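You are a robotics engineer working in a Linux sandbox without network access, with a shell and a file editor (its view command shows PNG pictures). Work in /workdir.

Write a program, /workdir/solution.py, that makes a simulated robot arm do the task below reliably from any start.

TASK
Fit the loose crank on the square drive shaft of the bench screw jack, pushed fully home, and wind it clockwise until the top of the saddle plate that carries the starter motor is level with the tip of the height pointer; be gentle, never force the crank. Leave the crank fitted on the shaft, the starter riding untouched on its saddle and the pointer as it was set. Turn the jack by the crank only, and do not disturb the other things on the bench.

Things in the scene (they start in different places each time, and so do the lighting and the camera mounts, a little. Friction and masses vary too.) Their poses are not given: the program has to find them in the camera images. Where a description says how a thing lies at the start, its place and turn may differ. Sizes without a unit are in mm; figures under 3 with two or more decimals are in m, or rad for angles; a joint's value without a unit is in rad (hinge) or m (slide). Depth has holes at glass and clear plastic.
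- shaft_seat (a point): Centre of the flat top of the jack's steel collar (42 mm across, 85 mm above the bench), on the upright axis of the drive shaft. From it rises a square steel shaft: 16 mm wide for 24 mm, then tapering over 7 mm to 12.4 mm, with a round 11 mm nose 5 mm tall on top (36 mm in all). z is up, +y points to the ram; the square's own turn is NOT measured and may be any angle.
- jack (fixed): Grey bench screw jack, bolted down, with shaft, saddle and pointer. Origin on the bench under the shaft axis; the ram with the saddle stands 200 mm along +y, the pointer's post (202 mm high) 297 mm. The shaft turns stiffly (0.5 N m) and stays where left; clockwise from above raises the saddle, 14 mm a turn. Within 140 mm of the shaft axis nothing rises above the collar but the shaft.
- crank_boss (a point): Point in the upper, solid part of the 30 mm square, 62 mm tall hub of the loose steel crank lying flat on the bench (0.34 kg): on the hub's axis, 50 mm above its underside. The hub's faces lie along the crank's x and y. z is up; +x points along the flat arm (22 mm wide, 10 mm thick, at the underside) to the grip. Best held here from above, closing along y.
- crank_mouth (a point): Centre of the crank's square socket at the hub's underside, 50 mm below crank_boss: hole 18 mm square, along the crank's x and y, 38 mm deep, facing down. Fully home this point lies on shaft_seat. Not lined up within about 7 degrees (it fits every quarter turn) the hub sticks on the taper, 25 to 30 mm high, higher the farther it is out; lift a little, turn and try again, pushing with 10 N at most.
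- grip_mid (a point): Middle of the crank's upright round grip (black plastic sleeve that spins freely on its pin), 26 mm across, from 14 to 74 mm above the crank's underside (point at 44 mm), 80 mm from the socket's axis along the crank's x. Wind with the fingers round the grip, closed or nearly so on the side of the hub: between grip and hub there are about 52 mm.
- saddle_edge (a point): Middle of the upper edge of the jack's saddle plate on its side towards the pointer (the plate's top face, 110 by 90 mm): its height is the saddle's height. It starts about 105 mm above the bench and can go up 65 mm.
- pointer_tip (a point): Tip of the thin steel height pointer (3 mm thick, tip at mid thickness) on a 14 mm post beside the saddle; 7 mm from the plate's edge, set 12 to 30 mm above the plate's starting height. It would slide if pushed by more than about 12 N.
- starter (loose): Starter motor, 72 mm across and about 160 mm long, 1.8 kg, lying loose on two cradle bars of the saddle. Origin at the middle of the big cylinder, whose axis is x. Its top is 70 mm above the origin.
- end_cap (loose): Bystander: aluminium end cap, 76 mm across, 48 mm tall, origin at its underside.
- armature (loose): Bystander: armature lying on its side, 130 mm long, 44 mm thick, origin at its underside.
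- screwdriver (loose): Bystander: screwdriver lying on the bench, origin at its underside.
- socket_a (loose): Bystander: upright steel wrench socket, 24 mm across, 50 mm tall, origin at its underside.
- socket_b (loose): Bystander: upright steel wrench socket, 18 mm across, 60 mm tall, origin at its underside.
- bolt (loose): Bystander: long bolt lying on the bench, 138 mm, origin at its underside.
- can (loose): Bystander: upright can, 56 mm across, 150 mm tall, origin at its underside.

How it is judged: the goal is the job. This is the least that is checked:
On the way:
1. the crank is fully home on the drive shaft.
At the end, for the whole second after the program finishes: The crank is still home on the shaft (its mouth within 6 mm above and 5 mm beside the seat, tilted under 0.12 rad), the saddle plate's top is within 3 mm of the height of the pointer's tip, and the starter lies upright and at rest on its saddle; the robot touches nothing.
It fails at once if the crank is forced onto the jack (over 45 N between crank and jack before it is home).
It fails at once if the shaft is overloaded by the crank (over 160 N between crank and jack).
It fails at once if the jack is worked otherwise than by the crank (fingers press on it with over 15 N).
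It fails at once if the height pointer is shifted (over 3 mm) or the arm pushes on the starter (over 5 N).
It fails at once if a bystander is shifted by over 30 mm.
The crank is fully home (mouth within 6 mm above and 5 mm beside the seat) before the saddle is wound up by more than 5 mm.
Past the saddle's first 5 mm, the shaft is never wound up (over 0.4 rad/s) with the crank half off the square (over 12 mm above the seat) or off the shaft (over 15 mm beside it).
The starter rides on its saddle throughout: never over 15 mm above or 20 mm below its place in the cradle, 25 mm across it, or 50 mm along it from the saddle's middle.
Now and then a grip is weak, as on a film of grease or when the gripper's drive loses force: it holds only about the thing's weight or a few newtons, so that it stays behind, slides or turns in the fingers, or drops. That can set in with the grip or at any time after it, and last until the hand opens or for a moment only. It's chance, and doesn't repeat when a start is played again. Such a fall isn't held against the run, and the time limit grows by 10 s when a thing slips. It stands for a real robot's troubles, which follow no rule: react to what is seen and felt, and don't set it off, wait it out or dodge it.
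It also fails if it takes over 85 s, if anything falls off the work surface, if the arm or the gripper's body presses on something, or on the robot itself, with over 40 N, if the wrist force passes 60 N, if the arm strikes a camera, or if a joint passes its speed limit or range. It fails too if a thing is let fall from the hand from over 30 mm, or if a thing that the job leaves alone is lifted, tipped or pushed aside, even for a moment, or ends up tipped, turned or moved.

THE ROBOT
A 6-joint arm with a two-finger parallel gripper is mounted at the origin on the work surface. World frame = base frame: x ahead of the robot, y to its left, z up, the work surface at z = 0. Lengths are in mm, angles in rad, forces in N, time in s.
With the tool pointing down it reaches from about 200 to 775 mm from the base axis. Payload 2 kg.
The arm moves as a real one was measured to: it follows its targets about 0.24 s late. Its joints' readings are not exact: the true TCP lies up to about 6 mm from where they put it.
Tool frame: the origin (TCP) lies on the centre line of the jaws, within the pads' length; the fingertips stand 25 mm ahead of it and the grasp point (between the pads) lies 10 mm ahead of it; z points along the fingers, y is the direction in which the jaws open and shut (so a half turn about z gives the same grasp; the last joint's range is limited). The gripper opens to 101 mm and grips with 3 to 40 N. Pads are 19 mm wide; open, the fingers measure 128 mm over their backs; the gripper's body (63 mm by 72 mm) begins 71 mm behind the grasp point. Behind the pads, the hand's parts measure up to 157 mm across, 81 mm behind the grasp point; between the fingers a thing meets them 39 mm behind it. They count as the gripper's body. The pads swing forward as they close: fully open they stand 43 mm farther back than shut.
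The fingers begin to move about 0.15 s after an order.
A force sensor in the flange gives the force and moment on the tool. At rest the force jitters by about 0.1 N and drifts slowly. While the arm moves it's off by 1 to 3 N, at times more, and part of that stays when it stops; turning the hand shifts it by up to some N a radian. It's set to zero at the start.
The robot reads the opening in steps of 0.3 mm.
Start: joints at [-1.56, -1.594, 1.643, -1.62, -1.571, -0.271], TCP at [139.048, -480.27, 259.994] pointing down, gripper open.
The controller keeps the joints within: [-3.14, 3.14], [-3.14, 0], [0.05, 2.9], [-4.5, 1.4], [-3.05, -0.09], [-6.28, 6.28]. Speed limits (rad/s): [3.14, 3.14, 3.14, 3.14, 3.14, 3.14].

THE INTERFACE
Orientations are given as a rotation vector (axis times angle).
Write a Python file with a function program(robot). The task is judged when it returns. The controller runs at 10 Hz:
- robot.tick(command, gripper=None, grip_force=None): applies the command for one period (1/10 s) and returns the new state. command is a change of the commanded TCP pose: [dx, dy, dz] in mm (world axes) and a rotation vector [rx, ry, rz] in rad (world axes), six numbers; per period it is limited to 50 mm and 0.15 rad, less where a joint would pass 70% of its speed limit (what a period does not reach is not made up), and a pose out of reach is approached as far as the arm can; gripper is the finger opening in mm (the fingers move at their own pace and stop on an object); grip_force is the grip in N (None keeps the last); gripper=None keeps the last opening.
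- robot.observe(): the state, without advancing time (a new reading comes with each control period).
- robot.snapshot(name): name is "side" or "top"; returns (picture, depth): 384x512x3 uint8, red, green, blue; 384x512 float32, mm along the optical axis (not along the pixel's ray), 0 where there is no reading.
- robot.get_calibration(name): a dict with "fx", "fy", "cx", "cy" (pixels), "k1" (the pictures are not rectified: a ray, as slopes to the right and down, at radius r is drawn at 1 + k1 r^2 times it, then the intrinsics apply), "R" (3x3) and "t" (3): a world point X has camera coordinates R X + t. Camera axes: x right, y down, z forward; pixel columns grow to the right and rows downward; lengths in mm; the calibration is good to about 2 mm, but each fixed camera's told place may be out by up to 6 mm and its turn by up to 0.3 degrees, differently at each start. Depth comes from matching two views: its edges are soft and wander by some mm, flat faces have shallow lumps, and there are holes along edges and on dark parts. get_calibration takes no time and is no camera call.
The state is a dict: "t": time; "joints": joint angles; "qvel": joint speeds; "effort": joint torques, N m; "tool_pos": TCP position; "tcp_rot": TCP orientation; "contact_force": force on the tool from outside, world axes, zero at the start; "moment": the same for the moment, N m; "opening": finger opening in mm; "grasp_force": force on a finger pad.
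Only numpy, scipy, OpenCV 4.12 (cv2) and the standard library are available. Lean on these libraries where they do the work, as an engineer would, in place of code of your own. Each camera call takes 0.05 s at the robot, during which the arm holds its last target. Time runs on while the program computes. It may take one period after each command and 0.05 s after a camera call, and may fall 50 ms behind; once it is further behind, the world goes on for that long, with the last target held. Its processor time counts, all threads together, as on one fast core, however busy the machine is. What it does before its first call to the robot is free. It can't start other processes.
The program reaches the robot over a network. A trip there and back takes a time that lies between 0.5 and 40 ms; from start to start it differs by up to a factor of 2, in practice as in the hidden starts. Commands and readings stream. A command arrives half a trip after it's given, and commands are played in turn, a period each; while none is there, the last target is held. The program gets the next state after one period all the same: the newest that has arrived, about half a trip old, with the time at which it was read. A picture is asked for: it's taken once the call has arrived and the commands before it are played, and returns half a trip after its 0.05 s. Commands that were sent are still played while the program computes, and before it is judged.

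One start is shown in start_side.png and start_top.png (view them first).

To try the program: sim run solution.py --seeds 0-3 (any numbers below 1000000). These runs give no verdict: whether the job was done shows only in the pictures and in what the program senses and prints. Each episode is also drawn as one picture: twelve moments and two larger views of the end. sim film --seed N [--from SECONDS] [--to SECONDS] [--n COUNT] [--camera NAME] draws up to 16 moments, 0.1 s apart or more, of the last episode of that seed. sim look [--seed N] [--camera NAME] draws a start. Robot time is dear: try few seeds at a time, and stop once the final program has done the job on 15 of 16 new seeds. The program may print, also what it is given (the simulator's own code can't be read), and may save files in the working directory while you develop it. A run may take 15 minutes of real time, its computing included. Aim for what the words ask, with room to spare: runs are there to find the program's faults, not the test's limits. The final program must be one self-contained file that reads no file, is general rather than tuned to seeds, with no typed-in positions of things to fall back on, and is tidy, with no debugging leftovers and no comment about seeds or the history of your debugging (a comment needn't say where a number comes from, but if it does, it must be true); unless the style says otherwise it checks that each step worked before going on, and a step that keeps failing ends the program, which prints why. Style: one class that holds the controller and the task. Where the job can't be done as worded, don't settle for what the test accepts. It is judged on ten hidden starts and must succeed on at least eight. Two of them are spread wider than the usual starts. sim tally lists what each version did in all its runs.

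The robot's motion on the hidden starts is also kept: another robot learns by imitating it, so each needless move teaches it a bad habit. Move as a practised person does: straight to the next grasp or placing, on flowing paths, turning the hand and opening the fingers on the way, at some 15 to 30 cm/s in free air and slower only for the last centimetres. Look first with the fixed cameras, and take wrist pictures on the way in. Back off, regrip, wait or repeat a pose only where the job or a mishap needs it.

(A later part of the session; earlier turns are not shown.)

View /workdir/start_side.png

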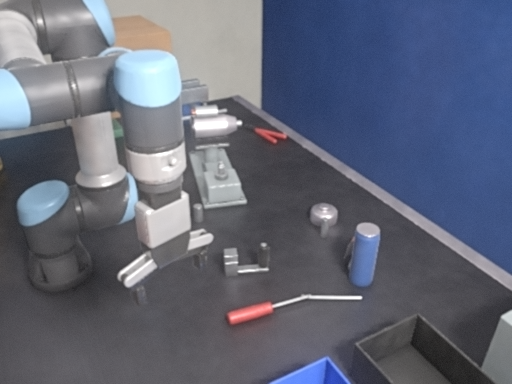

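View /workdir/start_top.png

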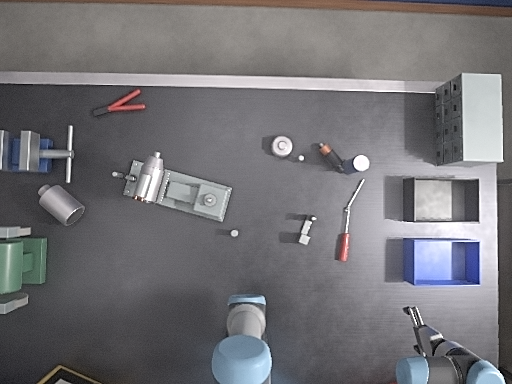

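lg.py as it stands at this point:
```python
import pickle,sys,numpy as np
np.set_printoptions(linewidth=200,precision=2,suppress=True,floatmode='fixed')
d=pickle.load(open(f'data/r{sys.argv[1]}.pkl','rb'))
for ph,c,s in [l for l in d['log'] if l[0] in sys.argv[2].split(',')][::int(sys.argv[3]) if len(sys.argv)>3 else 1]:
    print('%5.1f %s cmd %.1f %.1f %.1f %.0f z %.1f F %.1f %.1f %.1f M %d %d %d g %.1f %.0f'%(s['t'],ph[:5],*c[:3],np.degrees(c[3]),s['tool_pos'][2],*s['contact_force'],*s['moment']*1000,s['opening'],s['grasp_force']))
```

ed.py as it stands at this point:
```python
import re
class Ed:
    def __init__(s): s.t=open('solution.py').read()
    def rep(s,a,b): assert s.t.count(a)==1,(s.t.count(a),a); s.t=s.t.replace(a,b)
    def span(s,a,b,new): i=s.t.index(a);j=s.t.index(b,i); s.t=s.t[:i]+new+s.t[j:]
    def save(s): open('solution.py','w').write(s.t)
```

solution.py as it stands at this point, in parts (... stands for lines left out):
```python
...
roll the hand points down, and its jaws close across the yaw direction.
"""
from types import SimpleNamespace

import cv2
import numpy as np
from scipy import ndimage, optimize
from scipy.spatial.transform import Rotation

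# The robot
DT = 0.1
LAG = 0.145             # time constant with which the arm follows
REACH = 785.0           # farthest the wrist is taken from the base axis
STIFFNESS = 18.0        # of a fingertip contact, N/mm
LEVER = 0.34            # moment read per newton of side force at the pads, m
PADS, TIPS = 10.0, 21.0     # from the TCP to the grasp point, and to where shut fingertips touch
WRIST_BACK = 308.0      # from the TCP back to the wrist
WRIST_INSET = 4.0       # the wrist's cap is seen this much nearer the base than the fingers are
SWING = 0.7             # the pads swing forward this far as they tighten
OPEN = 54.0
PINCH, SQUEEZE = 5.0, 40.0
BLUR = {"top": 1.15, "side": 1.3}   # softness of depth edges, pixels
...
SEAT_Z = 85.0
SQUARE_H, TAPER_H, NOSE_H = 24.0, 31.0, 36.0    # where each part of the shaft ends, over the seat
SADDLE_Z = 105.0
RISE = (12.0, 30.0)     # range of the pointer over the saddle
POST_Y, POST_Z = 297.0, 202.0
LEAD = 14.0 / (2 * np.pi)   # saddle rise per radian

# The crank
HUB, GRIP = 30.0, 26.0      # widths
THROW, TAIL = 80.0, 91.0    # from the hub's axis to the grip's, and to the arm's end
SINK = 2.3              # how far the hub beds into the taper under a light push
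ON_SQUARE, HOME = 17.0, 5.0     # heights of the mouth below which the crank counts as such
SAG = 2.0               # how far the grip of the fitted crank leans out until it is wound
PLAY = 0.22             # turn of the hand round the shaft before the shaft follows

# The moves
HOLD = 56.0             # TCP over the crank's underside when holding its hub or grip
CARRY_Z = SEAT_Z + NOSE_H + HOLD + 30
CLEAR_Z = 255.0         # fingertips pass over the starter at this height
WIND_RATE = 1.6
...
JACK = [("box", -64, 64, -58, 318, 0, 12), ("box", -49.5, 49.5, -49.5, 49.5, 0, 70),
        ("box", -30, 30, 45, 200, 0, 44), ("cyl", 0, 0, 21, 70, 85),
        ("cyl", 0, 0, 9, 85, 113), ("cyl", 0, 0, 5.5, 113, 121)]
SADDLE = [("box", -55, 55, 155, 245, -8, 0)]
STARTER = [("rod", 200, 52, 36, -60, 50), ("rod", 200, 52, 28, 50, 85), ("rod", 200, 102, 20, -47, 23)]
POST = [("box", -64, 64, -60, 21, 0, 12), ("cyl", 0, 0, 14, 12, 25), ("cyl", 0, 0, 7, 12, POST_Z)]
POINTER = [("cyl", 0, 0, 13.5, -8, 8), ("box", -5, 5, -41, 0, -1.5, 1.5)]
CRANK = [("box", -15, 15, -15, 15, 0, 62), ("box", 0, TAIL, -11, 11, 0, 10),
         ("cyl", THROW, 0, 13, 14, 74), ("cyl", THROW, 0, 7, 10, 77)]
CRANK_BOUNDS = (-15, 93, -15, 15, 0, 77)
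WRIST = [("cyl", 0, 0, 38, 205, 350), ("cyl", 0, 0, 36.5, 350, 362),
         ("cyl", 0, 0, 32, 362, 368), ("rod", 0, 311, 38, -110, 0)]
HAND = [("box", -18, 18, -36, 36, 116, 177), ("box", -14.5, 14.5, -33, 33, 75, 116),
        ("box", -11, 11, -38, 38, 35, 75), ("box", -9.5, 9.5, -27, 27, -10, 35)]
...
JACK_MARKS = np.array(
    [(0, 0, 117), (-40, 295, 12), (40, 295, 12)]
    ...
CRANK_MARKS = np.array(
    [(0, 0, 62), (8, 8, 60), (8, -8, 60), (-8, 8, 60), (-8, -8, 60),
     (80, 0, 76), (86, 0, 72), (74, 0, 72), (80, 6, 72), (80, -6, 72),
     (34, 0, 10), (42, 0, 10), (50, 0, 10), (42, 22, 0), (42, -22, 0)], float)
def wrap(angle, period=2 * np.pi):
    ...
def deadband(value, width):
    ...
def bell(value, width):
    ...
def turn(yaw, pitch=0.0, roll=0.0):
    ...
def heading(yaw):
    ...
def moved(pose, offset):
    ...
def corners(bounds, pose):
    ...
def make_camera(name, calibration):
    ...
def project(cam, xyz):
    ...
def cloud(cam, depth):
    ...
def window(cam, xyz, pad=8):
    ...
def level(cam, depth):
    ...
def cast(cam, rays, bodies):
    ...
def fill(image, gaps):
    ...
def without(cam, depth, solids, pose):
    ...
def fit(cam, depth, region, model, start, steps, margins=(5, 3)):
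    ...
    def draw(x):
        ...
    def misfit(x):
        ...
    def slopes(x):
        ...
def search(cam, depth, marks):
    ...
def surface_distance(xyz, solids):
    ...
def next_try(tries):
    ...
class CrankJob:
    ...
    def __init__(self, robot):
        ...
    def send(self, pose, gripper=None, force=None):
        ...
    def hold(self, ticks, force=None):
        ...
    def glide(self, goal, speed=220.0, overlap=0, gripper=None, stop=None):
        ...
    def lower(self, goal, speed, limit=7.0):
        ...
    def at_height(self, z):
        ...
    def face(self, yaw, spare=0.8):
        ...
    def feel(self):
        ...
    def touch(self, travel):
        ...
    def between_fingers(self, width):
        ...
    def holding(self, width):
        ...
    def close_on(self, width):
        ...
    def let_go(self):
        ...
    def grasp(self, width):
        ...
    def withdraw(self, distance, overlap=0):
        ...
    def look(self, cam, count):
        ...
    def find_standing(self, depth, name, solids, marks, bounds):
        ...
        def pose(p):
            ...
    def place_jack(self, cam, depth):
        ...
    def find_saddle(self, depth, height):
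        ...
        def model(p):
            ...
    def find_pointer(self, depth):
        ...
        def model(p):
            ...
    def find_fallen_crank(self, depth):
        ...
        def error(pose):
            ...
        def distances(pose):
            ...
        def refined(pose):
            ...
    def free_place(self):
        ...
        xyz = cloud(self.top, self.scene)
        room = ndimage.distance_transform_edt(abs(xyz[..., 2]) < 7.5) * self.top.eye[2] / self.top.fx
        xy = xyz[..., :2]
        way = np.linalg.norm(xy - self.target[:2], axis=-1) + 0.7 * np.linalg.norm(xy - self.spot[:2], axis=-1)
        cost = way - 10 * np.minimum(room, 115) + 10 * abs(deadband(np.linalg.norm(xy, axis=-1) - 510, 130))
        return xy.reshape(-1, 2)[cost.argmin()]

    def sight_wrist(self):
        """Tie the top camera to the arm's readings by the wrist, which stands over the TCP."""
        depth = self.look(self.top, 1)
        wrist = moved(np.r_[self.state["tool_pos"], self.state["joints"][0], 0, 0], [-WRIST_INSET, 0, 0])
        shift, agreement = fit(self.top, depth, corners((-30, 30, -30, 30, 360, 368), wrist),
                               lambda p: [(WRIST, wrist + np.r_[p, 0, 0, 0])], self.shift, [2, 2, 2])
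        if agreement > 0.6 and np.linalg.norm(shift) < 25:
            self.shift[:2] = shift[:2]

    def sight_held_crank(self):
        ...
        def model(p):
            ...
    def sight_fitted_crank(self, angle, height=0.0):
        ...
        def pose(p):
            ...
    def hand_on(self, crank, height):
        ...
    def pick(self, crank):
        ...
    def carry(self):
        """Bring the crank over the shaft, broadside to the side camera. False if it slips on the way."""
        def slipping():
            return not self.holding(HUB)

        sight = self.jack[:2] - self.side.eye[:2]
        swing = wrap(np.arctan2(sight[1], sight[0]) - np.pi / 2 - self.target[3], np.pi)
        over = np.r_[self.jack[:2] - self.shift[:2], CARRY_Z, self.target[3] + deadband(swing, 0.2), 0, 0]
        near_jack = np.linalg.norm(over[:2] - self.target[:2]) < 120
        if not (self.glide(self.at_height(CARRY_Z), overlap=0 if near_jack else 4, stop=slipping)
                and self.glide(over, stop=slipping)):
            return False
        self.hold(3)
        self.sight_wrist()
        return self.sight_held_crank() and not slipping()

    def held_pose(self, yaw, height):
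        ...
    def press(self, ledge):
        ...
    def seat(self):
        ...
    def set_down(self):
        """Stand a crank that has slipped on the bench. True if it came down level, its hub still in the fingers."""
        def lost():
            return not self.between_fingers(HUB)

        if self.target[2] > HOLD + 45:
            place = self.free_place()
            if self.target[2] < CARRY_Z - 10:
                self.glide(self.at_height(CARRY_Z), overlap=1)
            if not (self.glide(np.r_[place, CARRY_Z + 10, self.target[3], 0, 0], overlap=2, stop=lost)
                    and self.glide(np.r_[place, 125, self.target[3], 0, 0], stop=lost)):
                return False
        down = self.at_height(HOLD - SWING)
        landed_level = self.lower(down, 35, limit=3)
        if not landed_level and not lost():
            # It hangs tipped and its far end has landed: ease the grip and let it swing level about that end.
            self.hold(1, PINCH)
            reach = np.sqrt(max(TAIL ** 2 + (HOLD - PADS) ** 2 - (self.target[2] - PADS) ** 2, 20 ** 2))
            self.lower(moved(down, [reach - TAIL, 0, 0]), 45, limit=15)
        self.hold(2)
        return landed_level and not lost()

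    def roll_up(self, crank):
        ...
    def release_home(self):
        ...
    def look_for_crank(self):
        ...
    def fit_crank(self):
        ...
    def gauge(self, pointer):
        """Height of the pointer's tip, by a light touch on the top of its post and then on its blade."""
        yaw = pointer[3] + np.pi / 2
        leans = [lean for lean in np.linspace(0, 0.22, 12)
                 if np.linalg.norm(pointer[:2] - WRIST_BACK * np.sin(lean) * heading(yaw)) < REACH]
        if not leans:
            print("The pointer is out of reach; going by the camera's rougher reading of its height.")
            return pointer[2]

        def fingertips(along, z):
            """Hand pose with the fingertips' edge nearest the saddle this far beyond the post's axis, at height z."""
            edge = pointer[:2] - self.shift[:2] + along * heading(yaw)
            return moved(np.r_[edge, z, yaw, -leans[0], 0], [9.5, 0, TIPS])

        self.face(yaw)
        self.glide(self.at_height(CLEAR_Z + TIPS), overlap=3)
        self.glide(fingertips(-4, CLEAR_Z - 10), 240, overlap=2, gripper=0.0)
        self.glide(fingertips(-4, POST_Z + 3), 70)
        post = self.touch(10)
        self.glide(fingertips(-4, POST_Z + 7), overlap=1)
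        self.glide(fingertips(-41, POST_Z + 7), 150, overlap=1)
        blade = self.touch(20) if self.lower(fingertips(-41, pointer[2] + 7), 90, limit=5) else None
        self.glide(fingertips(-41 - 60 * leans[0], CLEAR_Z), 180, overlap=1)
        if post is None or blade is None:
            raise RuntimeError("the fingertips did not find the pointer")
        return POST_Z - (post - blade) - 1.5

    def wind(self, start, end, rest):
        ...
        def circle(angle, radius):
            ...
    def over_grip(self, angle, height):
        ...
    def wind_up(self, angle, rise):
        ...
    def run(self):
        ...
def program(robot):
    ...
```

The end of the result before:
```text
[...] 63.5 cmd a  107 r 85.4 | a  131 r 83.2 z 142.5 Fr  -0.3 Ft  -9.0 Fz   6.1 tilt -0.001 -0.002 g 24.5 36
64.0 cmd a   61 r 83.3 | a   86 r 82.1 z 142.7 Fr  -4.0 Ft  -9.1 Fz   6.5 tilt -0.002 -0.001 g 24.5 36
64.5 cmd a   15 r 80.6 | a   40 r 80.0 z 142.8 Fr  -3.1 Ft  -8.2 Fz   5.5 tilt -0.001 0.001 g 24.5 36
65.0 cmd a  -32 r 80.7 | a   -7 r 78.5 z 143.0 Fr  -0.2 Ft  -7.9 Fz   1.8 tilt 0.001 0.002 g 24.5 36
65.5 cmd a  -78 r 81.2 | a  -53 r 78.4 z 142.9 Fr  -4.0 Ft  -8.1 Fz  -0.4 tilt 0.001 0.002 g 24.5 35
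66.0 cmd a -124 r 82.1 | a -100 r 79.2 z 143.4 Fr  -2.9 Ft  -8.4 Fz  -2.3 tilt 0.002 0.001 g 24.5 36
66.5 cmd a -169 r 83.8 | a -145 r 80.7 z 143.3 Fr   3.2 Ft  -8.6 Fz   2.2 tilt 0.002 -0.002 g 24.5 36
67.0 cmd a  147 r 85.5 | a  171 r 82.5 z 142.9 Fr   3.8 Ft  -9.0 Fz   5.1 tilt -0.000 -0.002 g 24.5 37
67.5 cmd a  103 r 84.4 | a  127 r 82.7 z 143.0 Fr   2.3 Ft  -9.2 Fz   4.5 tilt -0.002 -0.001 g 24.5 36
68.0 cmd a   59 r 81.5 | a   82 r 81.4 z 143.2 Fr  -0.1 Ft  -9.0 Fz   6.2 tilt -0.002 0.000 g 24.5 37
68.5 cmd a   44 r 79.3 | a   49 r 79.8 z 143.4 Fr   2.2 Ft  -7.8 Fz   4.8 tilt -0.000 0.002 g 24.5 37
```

```bash
cd /workdir && python3 lg.py 21 carry,set_down | awk '{print}' | head -105; sim film --seed 21 --from 21 --to 28 --n 12 --camera side
```

View /workdir/pics/film_42_21.png

```text
  5.8 carry cmd 567.7 -148.9 60.6 -46 z 55.7 F 1.2 0.6 -2.2 M 101 -310 26 g 29.1 36
  5.9 carry cmd 567.7 -148.9 73.7 -46 z 56.5 F -0.2 0.8 -4.1 M 7 63 -1 g 29.1 36
  6.0 carry cmd 567.7 -148.9 93.8 -46 z 60.7 F -1.3 -0.5 -4.7 M 13 44 0 g 29.1 36
  6.1 carry cmd 567.7 -148.9 118.4 -46 z 70.4 F -1.0 1.2 -3.7 M 40 57 4 g 29.1 36
  6.2 carry cmd 567.7 -148.9 144.6 -46 z 86.0 F -2.1 -0.0 -3.5 M 54 37 26 g 29.1 36
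  6.3 carry cmd 568.4 -145.2 169.2 -46 z 106.4 F -0.7 0.7 -3.6 M -2 67 -25 g 29.1 36
  6.4 carry cmd 570.3 -134.2 189.3 -46 z 129.5 F -0.7 -0.1 -3.5 M -70 64 -3 g 29.1 36
  6.5 carry cmd 573.4 -117.0 202.4 -46 z 152.7 F 0.9 -0.8 -2.9 M -129 76 -1 g 29.1 36
  6.6 carry cmd 577.4 -94.9 207.0 -45 z 173.3 F -0.5 -0.8 -3.8 M -128 79 5 g 29.1 36
  6.7 carry cmd 581.9 -69.7 207.0 -45 z 188.8 F -1.2 -0.6 -2.3 M -113 84 6 g 29.1 36
  6.8 carry cmd 586.6 -43.4 207.0 -44 z 198.1 F -0.3 -0.0 -2.5 M -73 64 -3 g 29.1 36
  6.9 carry cmd 591.2 -18.2 207.0 -44 z 202.8 F -0.7 0.7 -4.0 M -8 50 34 g 29.1 36
  7.0 carry cmd 595.1 3.9 207.0 -43 z 205.0 F 1.4 1.7 -4.0 M 45 56 -2 g 29.1 36
  7.1 carry cmd 598.2 21.1 207.0 -43 z 205.9 F 0.9 2.2 -5.5 M 75 44 -15 g 29.1 36
  7.2 carry cmd 600.2 32.0 207.0 -43 z 206.4 F 1.1 1.6 -4.8 M 110 27 -23 g 29.1 36
  7.3 carry cmd 600.9 35.8 207.0 -43 z 206.5 F 0.8 0.2 -3.1 M 173 14 -4 g 29.1 36
  7.4 carry cmd 600.9 35.8 207.0 -43 z 206.6 F 0.4 0.6 -3.6 M 199 19 4 g 29.1 36
  7.5 carry cmd 600.9 35.8 207.0 -43 z 206.6 F 0.2 0.6 -3.3 M 157 49 3 g 29.1 36
  7.6 carry cmd 600.9 35.8 207.0 -43 z 206.6 F 3.1 4.9 -1.3 M 1041 -794 61 g 29.1 37
  8.3 set_d cmd 599.9 31.7 207.2 -43 z 206.6 F -0.0 0.8 -3.5 M 40 43 5 g 29.1 39
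  8.4 set_d cmd 597.3 19.8 208.0 -43 z 206.7 F 0.4 0.7 -3.6 M 108 33 -1 g 29.1 39
  8.5 set_d cmd 593.2 1.2 209.1 -43 z 206.9 F -0.4 0.9 -2.9 M 184 28 -5 g 29.1 39
  8.6 set_d cmd 587.9 -22.1 210.5 -43 z 207.4 F 0.4 0.9 -3.1 M 193 14 1 g 29.1 39
  8.7 set_d cmd 582.2 -48.0 212.0 -43 z 208.3 F 1.0 1.3 -4.9 M 154 24 -3 g 29.1 39
  8.8 set_d cmd 576.4 -73.9 213.5 -43 z 209.5 F -0.2 1.7 -5.9 M 111 37 -5 g 29.1 39
  8.9 set_d cmd 571.2 -97.2 214.9 -43 z 210.9 F -1.1 0.5 -3.3 M 44 39 -7 g 29.1 39
  9.0 set_d cmd 567.1 -115.8 216.0 -43 z 212.3 F 0.5 1.5 -2.9 M -18 48 -3 g 29.1 39
  9.1 set_d cmd 564.4 -127.7 210.6 -43 z 213.6 F 1.2 -1.6 -4.9 M -95 74 -16 g 29.1 39
  9.2 set_d cmd 563.5 -131.8 194.0 -43 z 213.6 F 0.5 2.2 -3.3 M -159 100 -1 g 29.1 39
  9.3 set_d cmd 563.5 -131.8 171.0 -43 z 209.0 F -0.6 0.1 -1.9 M -140 102 -13 g 29.1 39
  9.4 set_d cmd 563.5 -131.8 148.0 -43 z 197.4 F 0.3 0.8 -2.4 M -75 113 -40 g 29.1 39
  9.5 set_d cmd 563.5 -131.8 131.2 -43 z 180.1 F 1.2 0.9 -1.8 M -31 76 -22 g 29.1 39
  9.6 set_d cmd 563.5 -131.8 125.0 -43 z 160.9 F -0.2 0.5 -3.2 M 1 38 15 g 29.1 39
 11.9 set_d cmd 563.5 -131.8 60.5 -43 z 57.8 F -0.1 0.8 -1.6 M 84 -210 65 g 29.7 7
 12.3 set_d cmd 561.7 -130.2 55.3 -43 z 57.5 F -0.2 1.4 3.8 M 159 56 -2 g 29.7 7
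 12.4 set_d cmd 561.7 -130.2 55.3 -43 z 56.8 F 0.8 0.6 3.0 M -186 -231 2 g 29.7 7
 20.1 carry cmd 562.2 -129.2 60.6 -43 z 55.7 F 1.6 3.6 -1.0 M 782 -355 36 g 29.1 39
 20.2 carry cmd 562.2 -129.2 73.7 -43 z 56.5 F 0.4 0.5 -3.5 M 16 52 -11 g 29.1 38
 20.3 carry cmd 562.2 -129.2 93.8 -43 z 60.7 F 0.1 0.2 -3.8 M -6 28 5 g 29.1 38
 20.4 carry cmd 562.2 -129.2 118.4 -43 z 70.4 F -0.7 1.3 -3.8 M 5 36 0 g 29.1 37
 20.5 carry cmd 562.2 -129.2 144.6 -43 z 86.0 F -0.3 0.3 -4.9 M 10 60 10 g 29.1 36
 20.6 carry cmd 563.1 -125.1 169.2 -43 z 106.4 F 1.2 0.5 -4.8 M -24 44 -7 g 29.1 36
 20.7 carry cmd 565.7 -113.3 189.3 -43 z 129.5 F -0.2 -0.9 -4.7 M -92 51 5 g 29.1 36
 20.8 carry cmd 569.8 -95.0 202.4 -43 z 152.7 F 1.2 -0.8 -1.7 M -126 79 -2 g 29.1 36
 20.9 carry cmd 575.0 -71.8 207.0 -43 z 173.3 F -0.8 -2.0 -3.1 M -159 68 9 g 29.1 36
 21.0 carry cmd 580.7 -46.2 207.0 -43 z 188.8 F 0.9 -0.4 -3.2 M -121 69 14 g 29.1 36
 21.1 carry cmd 586.4 -20.5 207.0 -43 z 198.1 F 0.9 1.2 -2.5 M -90 55 -3 g 29.1 36
 21.2 carry cmd 591.6 2.6 207.0 -43 z 202.8 F 1.9 0.5 -3.2 M -33 56 -23 g 29.1 36
 21.3 carry cmd 595.7 21.0 207.0 -43 z 205.0 F 1.2 1.6 -2.7 M 36 29 -14 g 29.1 36
 21.4 carry cmd 598.3 32.8 207.0 -43 z 205.9 F -1.1 1.4 -1.7 M 110 13 4 g 29.1 36
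 21.5 carry cmd 599.2 36.9 207.0 -43 z 206.4 F -0.4 -0.5 -2.8 M 192 3 7 g 29.1 36
 21.6 carry cmd 599.2 36.9 207.0 -43 z 206.5 F -1.6 1.2 -2.6 M 179 -1 11 g 29.1 36
 21.7 carry cmd 599.2 36.9 207.0 -43 z 206.6 F -0.5 1.8 -2.5 M 160 20 4 g 29.1 36
 21.8 carry cmd 599.2 36.9 207.0 -43 z 206.6 F -0.3 1.2 -3.0 M 82 29 14 g 29.1 36
 22.5 set_d cmd 598.4 32.7 207.2 -43 z 206.6 F 0.4 0.2 -3.6 M 9 32 -5 g 29.1 36
 22.6 set_d cmd 595.8 20.8 208.0 -43 z 206.7 F 0.1 0.9 -3.1 M 94 17 2 g 29.1 36
 22.7 set_d cmd 591.9 2.1 209.1 -43 z 206.9 F 0.5 1.0 -3.1 M 189 8 9 g 29.1 36
 22.8 set_d cmd 586.9 -21.4 210.5 -43 z 207.4 F -0.2 2.0 -3.3 M 169 14 -11 g 29.1 36
 22.9 set_d cmd 581.4 -47.4 212.0 -43 z 208.3 F 0.2 2.7 -2.5 M 135 11 -19 g 29.1 36
 23.0 set_d cmd 575.8 -73.5 213.5 -43 z 209.5 F 0.3 0.6 -3.8 M 91 17 -4 g 29.1 36
 23.1 set_d cmd 570.9 -97.0 214.9 -43 z 210.9 F -1.1 0.8 -2.6 M 28 22 4 g 29.1 36
 23.2 set_d cmd 566.9 -115.7 216.0 -43 z 212.3 F 0.5 1.0 -2.1 M -26 61 -17 g 29.1 36
 23.3 set_d cmd 564.4 -127.6 210.6 -43 z 213.7 F -1.6 1.3 -2.6 M -88 67 -10 g 29.1 36
 23.4 set_d cmd 563.5 -131.8 194.0 -43 z 213.6 F -0.7 -0.1 -3.2 M -149 81 9 g 29.1 36
 23.5 set_d cmd 563.5 -131.8 171.0 -43 z 209.0 F 1.3 0.3 -1.6 M -148 93 -5 g 29.1 36
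 23.6 set_d cmd 563.5 -131.8 148.0 -43 z 197.4 F 0.3 0.4 -1.6 M -109 74 3 g 29.1 36
 23.7 set_d cmd 563.5 -131.8 131.2 -43 z 180.1 F -2.0 1.0 -2.2 M -50 56 -2 g 29.1 36
 23.8 set_d cmd 563.5 -131.8 125.0 -43 z 160.9 F -0.0 -0.2 -4.1 M -18 43 -7 g 29.1 36
 25.6 set_d cmd 563.5 -131.8 78.6 -43 z 72.7 F 0.5 0.2 -3.0 M -70 -129 10 g 29.7 6
 26.5 set_d cmd 552.1 -121.3 55.3 -43 z 58.5 F 1.4 2.1 9.1 M 559 -325 9 g 29.7 6
 26.6 set_d cmd 552.1 -121.3 55.3 -43 z 57.8 F 1.7 -0.7 10.0 M -533 -497 0 g 29.7 7
 34.3 carry cmd 551.9 -120.7 60.6 -43 z 55.7 F 0.5 0.1 -2.2 M -63 -229 8 g 29.1 36
 34.4 carry cmd 551.9 -120.7 73.7 -43 z 56.5 F 0.2 -0.0 -4.3 M 28 70 -2 g 29.1 36
 34.5 carry cmd 551.9 -120.7 93.7 -43 z 60.7 F 1.0 0.1 -3.8 M 25 63 -19 g 29.1 36
 34.6 carry cmd 551.9 -120.7 118.4 -43 z 70.4 F 0.0 -0.4 -4.3 M 40 77 -7 g 29.1 36
 34.7 carry cmd 551.9 -120.7 144.6 -43 z 86.0 F 1.3 0.5 -4.6 M 22 64 -5 g 29.1 36
 34.8 carry cmd 553.4 -116.0 169.2 -43 z 106.4 F 0.1 0.5 -3.1 M 9 72 -13 g 29.1 36
 34.9 carry cmd 557.6 -102.4 189.3 -43 z 129.5 F -2.3 0.2 -2.6 M -73 89 -2 g 29.1 36
 35.0 carry cmd 563.9 -81.7 202.4 -43 z 152.7 F -1.1 -0.3 -1.6 M -152 110 -4 g 29.1 36
 35.1 carry cmd 571.8 -56.3 207.0 -43 z 173.3 F -0.9 -1.6 -2.4 M -156 121 1 g 29.1 36
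 35.2 carry cmd 580.1 -29.2 207.0 -43 z 188.8 F -1.6 -0.8 -1.2 M -121 87 11 g 29.1 36
 35.3 carry cmd 588.0 -3.8 207.0 -43 z 198.2 F 0.7 -0.4 -1.3 M -49 78 0 g 29.1 36
 35.4 carry cmd 594.3 16.9 207.0 -43 z 202.8 F 0.6 1.3 -1.9 M 28 61 -2 g 29.1 36
 35.5 carry cmd 598.5 30.5 207.0 -43 z 205.0 F -1.1 1.6 -2.9 M 121 22 12 g 29.1 36
 35.6 carry cmd 600.0 35.2 207.0 -43 z 206.0 F 0.3 3.3 -2.7 M 200 2 10 g 29.1 36
 35.7 carry cmd 600.0 35.2 207.0 -43 z 206.4 F -0.1 1.4 -3.1 M 244 -2 18 g 29.1 36
 35.8 carry cmd 600.0 35.2 207.0 -43 z 206.5 F 0.7 1.5 -3.1 M 194 28 4 g 29.1 36
 35.9 carry cmd 600.0 35.2 207.0 -43 z 206.6 F 0.1 0.5 -3.5 M 104 32 1 g 29.1 36
picture: /workdir/pics/part_4_21.png
```

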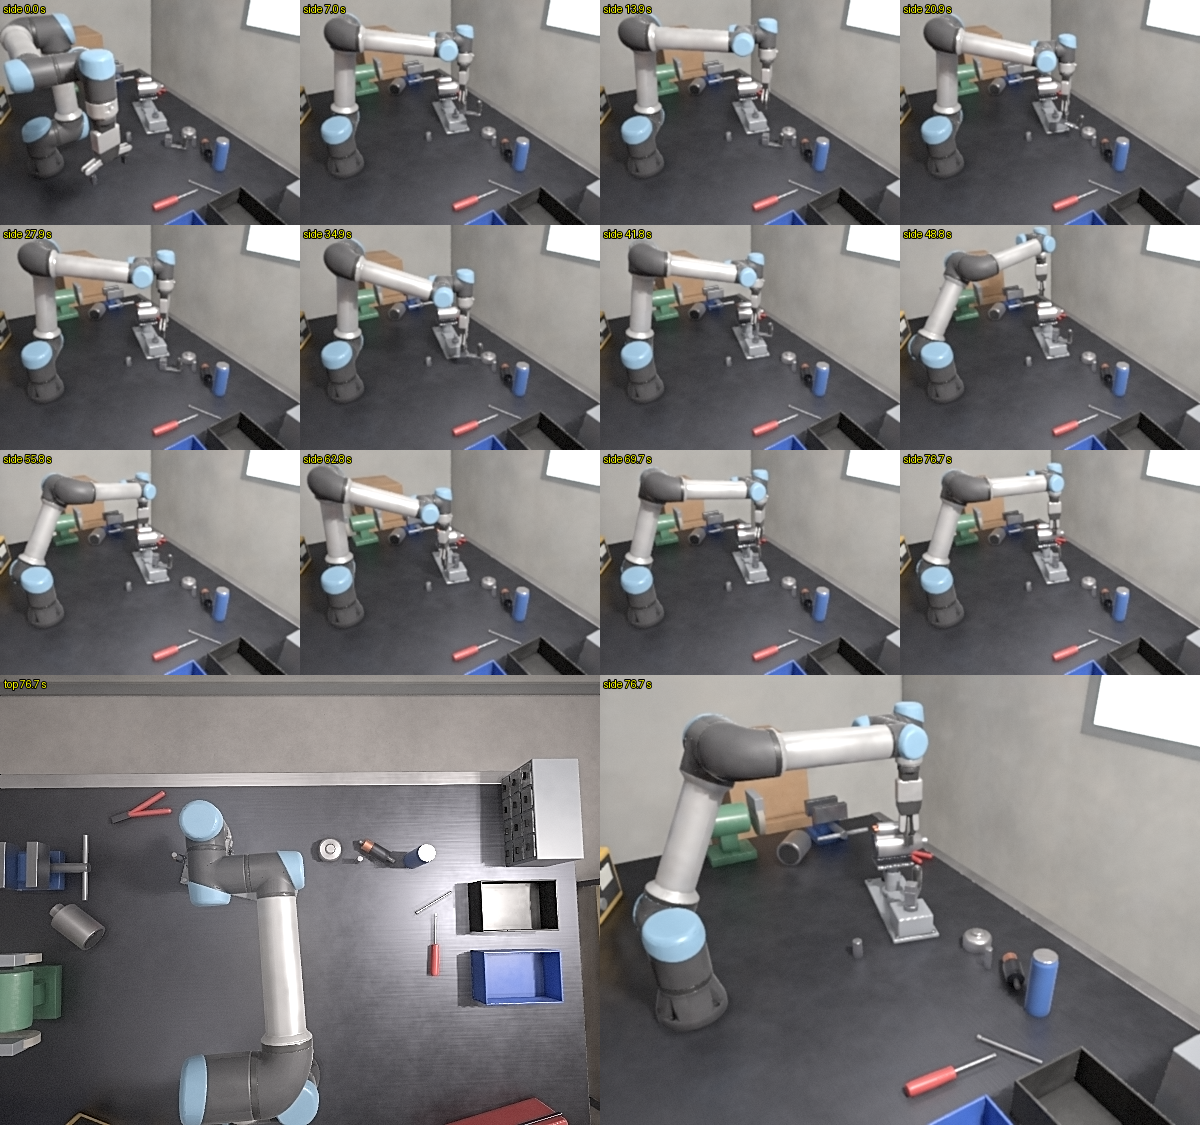

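```bash
cd /workdir && cat > a19.py <<'E'
import pickle,itertools,numpy as np
np.set_printoptions(linewidth=200,precision=2,suppress=True,legacy='1.25')
feel=lambda s:np.array([-s['moment'][1]/.34,s['moment'][0]/.34,s['contact_force'][2]])
LW=[]
for sd in [7,8,9,10,11,12,13,14,15,16,17,18,19,20,21]:
    d=pickle.load(open(f'data/r{sd}.pkl','rb'));prev=None
    for ph,g in itertools.groupby(d['log'],lambda l:l[0]):
        g=list(g)
        if ph=='touch':
            F=[feel(prev[2])];C=[]
            for l in g: c=feel(l[2])-np.median(F[-6:],0);F.append(feel(l[2]));C.append((c[2],np.hypot(*c[:2])))
            C=np.array(C);k=C[:-1,0].argmax();print(sd,'touch n',len(C),'pre-max',k,C[k],'side max',C[:-1,1].argmax(),round(C[:-1,1].max(),2),'last',C[-1],'z3',round(g[3][2]['tool_pos'][2]-g[-1][2]['tool_pos'][2],1))
        if ph=='lower': LW.append((sd,prev[0],round(max(feel(l[2])[2] for l in g)-feel(prev[2])[2],1)))
        prev=g[-1]
for p in sorted({l[1] for l in LW}): print(p,[l[2] for l in LW if l[1]==p])
E
python3 a19.py
```

```text
7 touch n 20 pre-max 2 [0.67 0.06] side max 2 0.06 last [1.89 0.57] z3 3.9
7 touch n 37 pre-max 20 [0.6  0.07] side max 33 0.07 last [1.6  0.52] z3 8.2
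7 touch n 29 pre-max 21 [0.78 0.05] side max 20 0.07 last [2.43 0.99] z3 6.0
8 touch n 19 pre-max 4 [0.55 0.03] side max 8 0.04 last [1.72 0.62] z3 3.7
8 touch n 25 pre-max 20 [0.75 0.06] side max 20 0.06 last [1.68 0.68] z3 5.3
8 touch n 35 pre-max 33 [0.68 0.04] side max 5 0.04 last [3.46 1.29] z3 7.5
9 touch n 20 pre-max 10 [0.48 0.06] side max 9 0.07 last [1.87 0.72] z3 3.9
9 touch n 64 pre-max 62 [0.92 0.12] side max 62 0.12 last [2.68 0.98] z3 15.2
9 touch n 34 pre-max 28 [0.77 0.03] side max 32 0.06 last [2.83 1.03] z3 7.5
13 touch n 17 pre-max 1 [0.56 0.04] side max 0 0.08 last [2.33 0.69] z3 3.9
13 touch n 17 pre-max 9 [0.37 0.02] side max 1 0.06 last [2.5  0.97] z3 3.9
16 touch n 18 pre-max 16 [1.81 0.29] side max 16 0.29 last [3.65 1.24] z3 4.0
16 touch n 33 pre-max 15 [0.72 0.03] side max 0 0.14 last [1.57 0.4 ] z3 8.8
16 touch n 21 pre-max 3 [0.37 0.04] side max 10 0.07 last [1.74 0.33] z3 5.1
18 touch n 18 pre-max 16 [1.79 0.19] side max 16 0.19 last [3.82 1.15] z3 4.0
18 touch n 25 pre-max 7 [0.56 0.04] side max 21 0.08 last [2.47 1.04] z3 6.4
18 touch n 23 pre-max 10 [0.52 0.02] side max 1 0.07 last [3.93 1.58] z3 5.7
19 touch n 17 pre-max 5 [0.41 0.02] side max 2 0.07 last [2.   0.77] z3 3.9
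19 touch n 15 pre-max 10 [0.51 0.01] side max 0 0.06 last [1.45 0.54] z3 3.4
19 touch n 18 pre-max 0 [0.49 0.03] side max 2 0.04 last [2.11 0.54] z3 4.1
19 touch n 17 pre-max 15 [2.   0.23] side max 15 0.23 last [3.27 0.75] z3 3.8
19 touch n 17 pre-max 0 [0.55 0.03] side max 2 0.05 last [3.33 1.18] z3 3.9
20 touch n 16 pre-max 2 [0.63 0.03] side max 13 0.04 last [2.18 0.7 ] z3 3.5
20 touch n 23 pre-max 1 [0.73 0.03] side max 9 0.06 last [3.49 1.36] z3 5.7
20 touch n 20 pre-max 18 [0.68 0.02] side max 9 0.06 last [2.7  0.72] z3 4.8
21 touch n 18 pre-max 0 [0.37 0.01] side max 1 0.1 last [2.19 0.61] z3 4.1
21 touch n 38 pre-max 3 [0.93 0.05] side max 0 0.09 last [1.55 0.83] z3 10.2
21 touch n 20 pre-max 7 [0.66 0.07] side max 8 0.09 last [2.35 0.67] z3 4.8
 [1.1, 1.5, 0.5, 1.0, 1.1, 1.3, 0.4, 0.8]
carry [0.1, 0.1, 1.0, 0.5, 0.9, 0.8, -0.4, 1.1, 1.3, 0.5, 1.0, 0.6, 1.1]
fit_crank [1.7]
gauge [-0.0, 1.0, 0.1, 2.0, 1.1, 0.9, 1.7, 1.5, 1.6, 0.6]
pick [1.3, 1.6, 0.8, 2.6, 2.0, 0.4, 1.2, 0.8, -1.1, 0.8, 1.3, 2.0, 1.7, 2.1, 0.9, 1.2, 1.0, 2.4, 1.4, 3.0]
roll_up [2.1, 24.7, -0.5, 24.3]
set_down [10.8, 6.2, 10.4, -0.2, 5.2, 3.2]
wind_up [1.6, 0.7, 1.6, 2.5, 0.8, 0.3, 1.1, 1.1, 0.3, 2.2, 1.2, 1.2]
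```

```bash
cd /workdir && cat > edit12.py <<'E'
from ed import Ed
e=Ed()
e.rep("PLAY = 0.22 ","PLAY = 0.15 ")
e.rep("from scipy.spatial.transform","from scipy.spatial.distance import cdist\nfrom scipy.spatial.transform")
e.rep('''    def sight_wrist(self):''','''    def carrying_height(self, goal):
        """TCP height at which the held crank clears whatever stands on the way to goal."""
        xyz = cloud(self.top, self.scene)
        tall = xyz[(xyz[..., 2] > SEAT_Z + NOSE_H) & (xyz[..., 2] < CLEAR_Z)]
        way = [moved(pose, [THROW / 2, 0, 0])[:2] for pose in np.linspace(self.target, goal, 12)]
        near = cdist(tall[:, :2], way).min(1) < 72
        return max(CARRY_Z, tall[near, 2].max(initial=0) + HOLD + 20)

    def sight_wrist(self):''')
e.span('        near_jack = np','                and self.glide(over','''        over[2] = self.carrying_height(over)
        crowded = over[2] > CARRY_Z or np.linalg.norm(over[:2] - self.target[:2]) < 120
        if not (self.glide(self.at_height(over[2]), overlap=0 if crowded else 4, stop=slipping)
''')
e.span('        landed_level = self.lower','            # It hangs','''        tipped = not self.lower(down, 35, limit=3)
        nearly_level = self.target[2] < HOLD + 8
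        if tipped and not lost():
''')
e.rep("return landed_level and not lost()","return nearly_level and not lost()")
e.rep('''        blade = self.touch(20) if self.lower(fingertips(-41, pointer[2] + 7), 90, limit=5) else None
''','''        if not self.lower(fingertips(-41, pointer[2] + 7), 90, limit=5):
            self.glide(self.at_height(self.target[2] + 3))
            self.hold(3)
        blade = self.touch(22)
''')
e.save()
E
python3 edit12.py; . fn.sh; f 22 "[('carry',12,5)]" gauge
```

```text
seed 22: stopped at 13.45 s: the arm or the gripper's body pressed on something with over 40 N (gripper body/arm wrist3 on shaft_c2) (13.45 s, 0.83 s of it while the program computed)
  peaks (forces smoothed over 0.04 s; joint_speed as a share of its limit): {'wrist_N': 44.08, 'joint_speed': 0.28}
  printed:
    0.8-0.8 place_jack [638.26  32.11  -0.7 ] 
    3.5-3.6 sight_wrist None [-2.42 -2.    0.  ]
    3.6-4.3 lower True 
    4.3-5.4 close_on True [ 532.06 -235.5 ]
    1.0-5.4 pick True 
    5.4-5.4 carrying_height 207.0 
    FAULT 5 6.4917
    5.4-6.7 carry False 
    6.9-7.3 withdraw None 
    9.6-10.1 find_fallen_crank [541.54 -78.4   15.41  -0.62   0.03  -1.59] ((array([541.61, -78.45,  14.87,  -0.62,   0.04,   4.71]), 1.0), None)
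    peak {'pick': 4, 'lower': 52, 'close_on': 6, 'carry': 5, 'fit_crank': 4, 'withdraw': 2, 'roll_up': 4}
seed 22 drawn, picture: /workdir/pics/film_43_22.png
1 run
```

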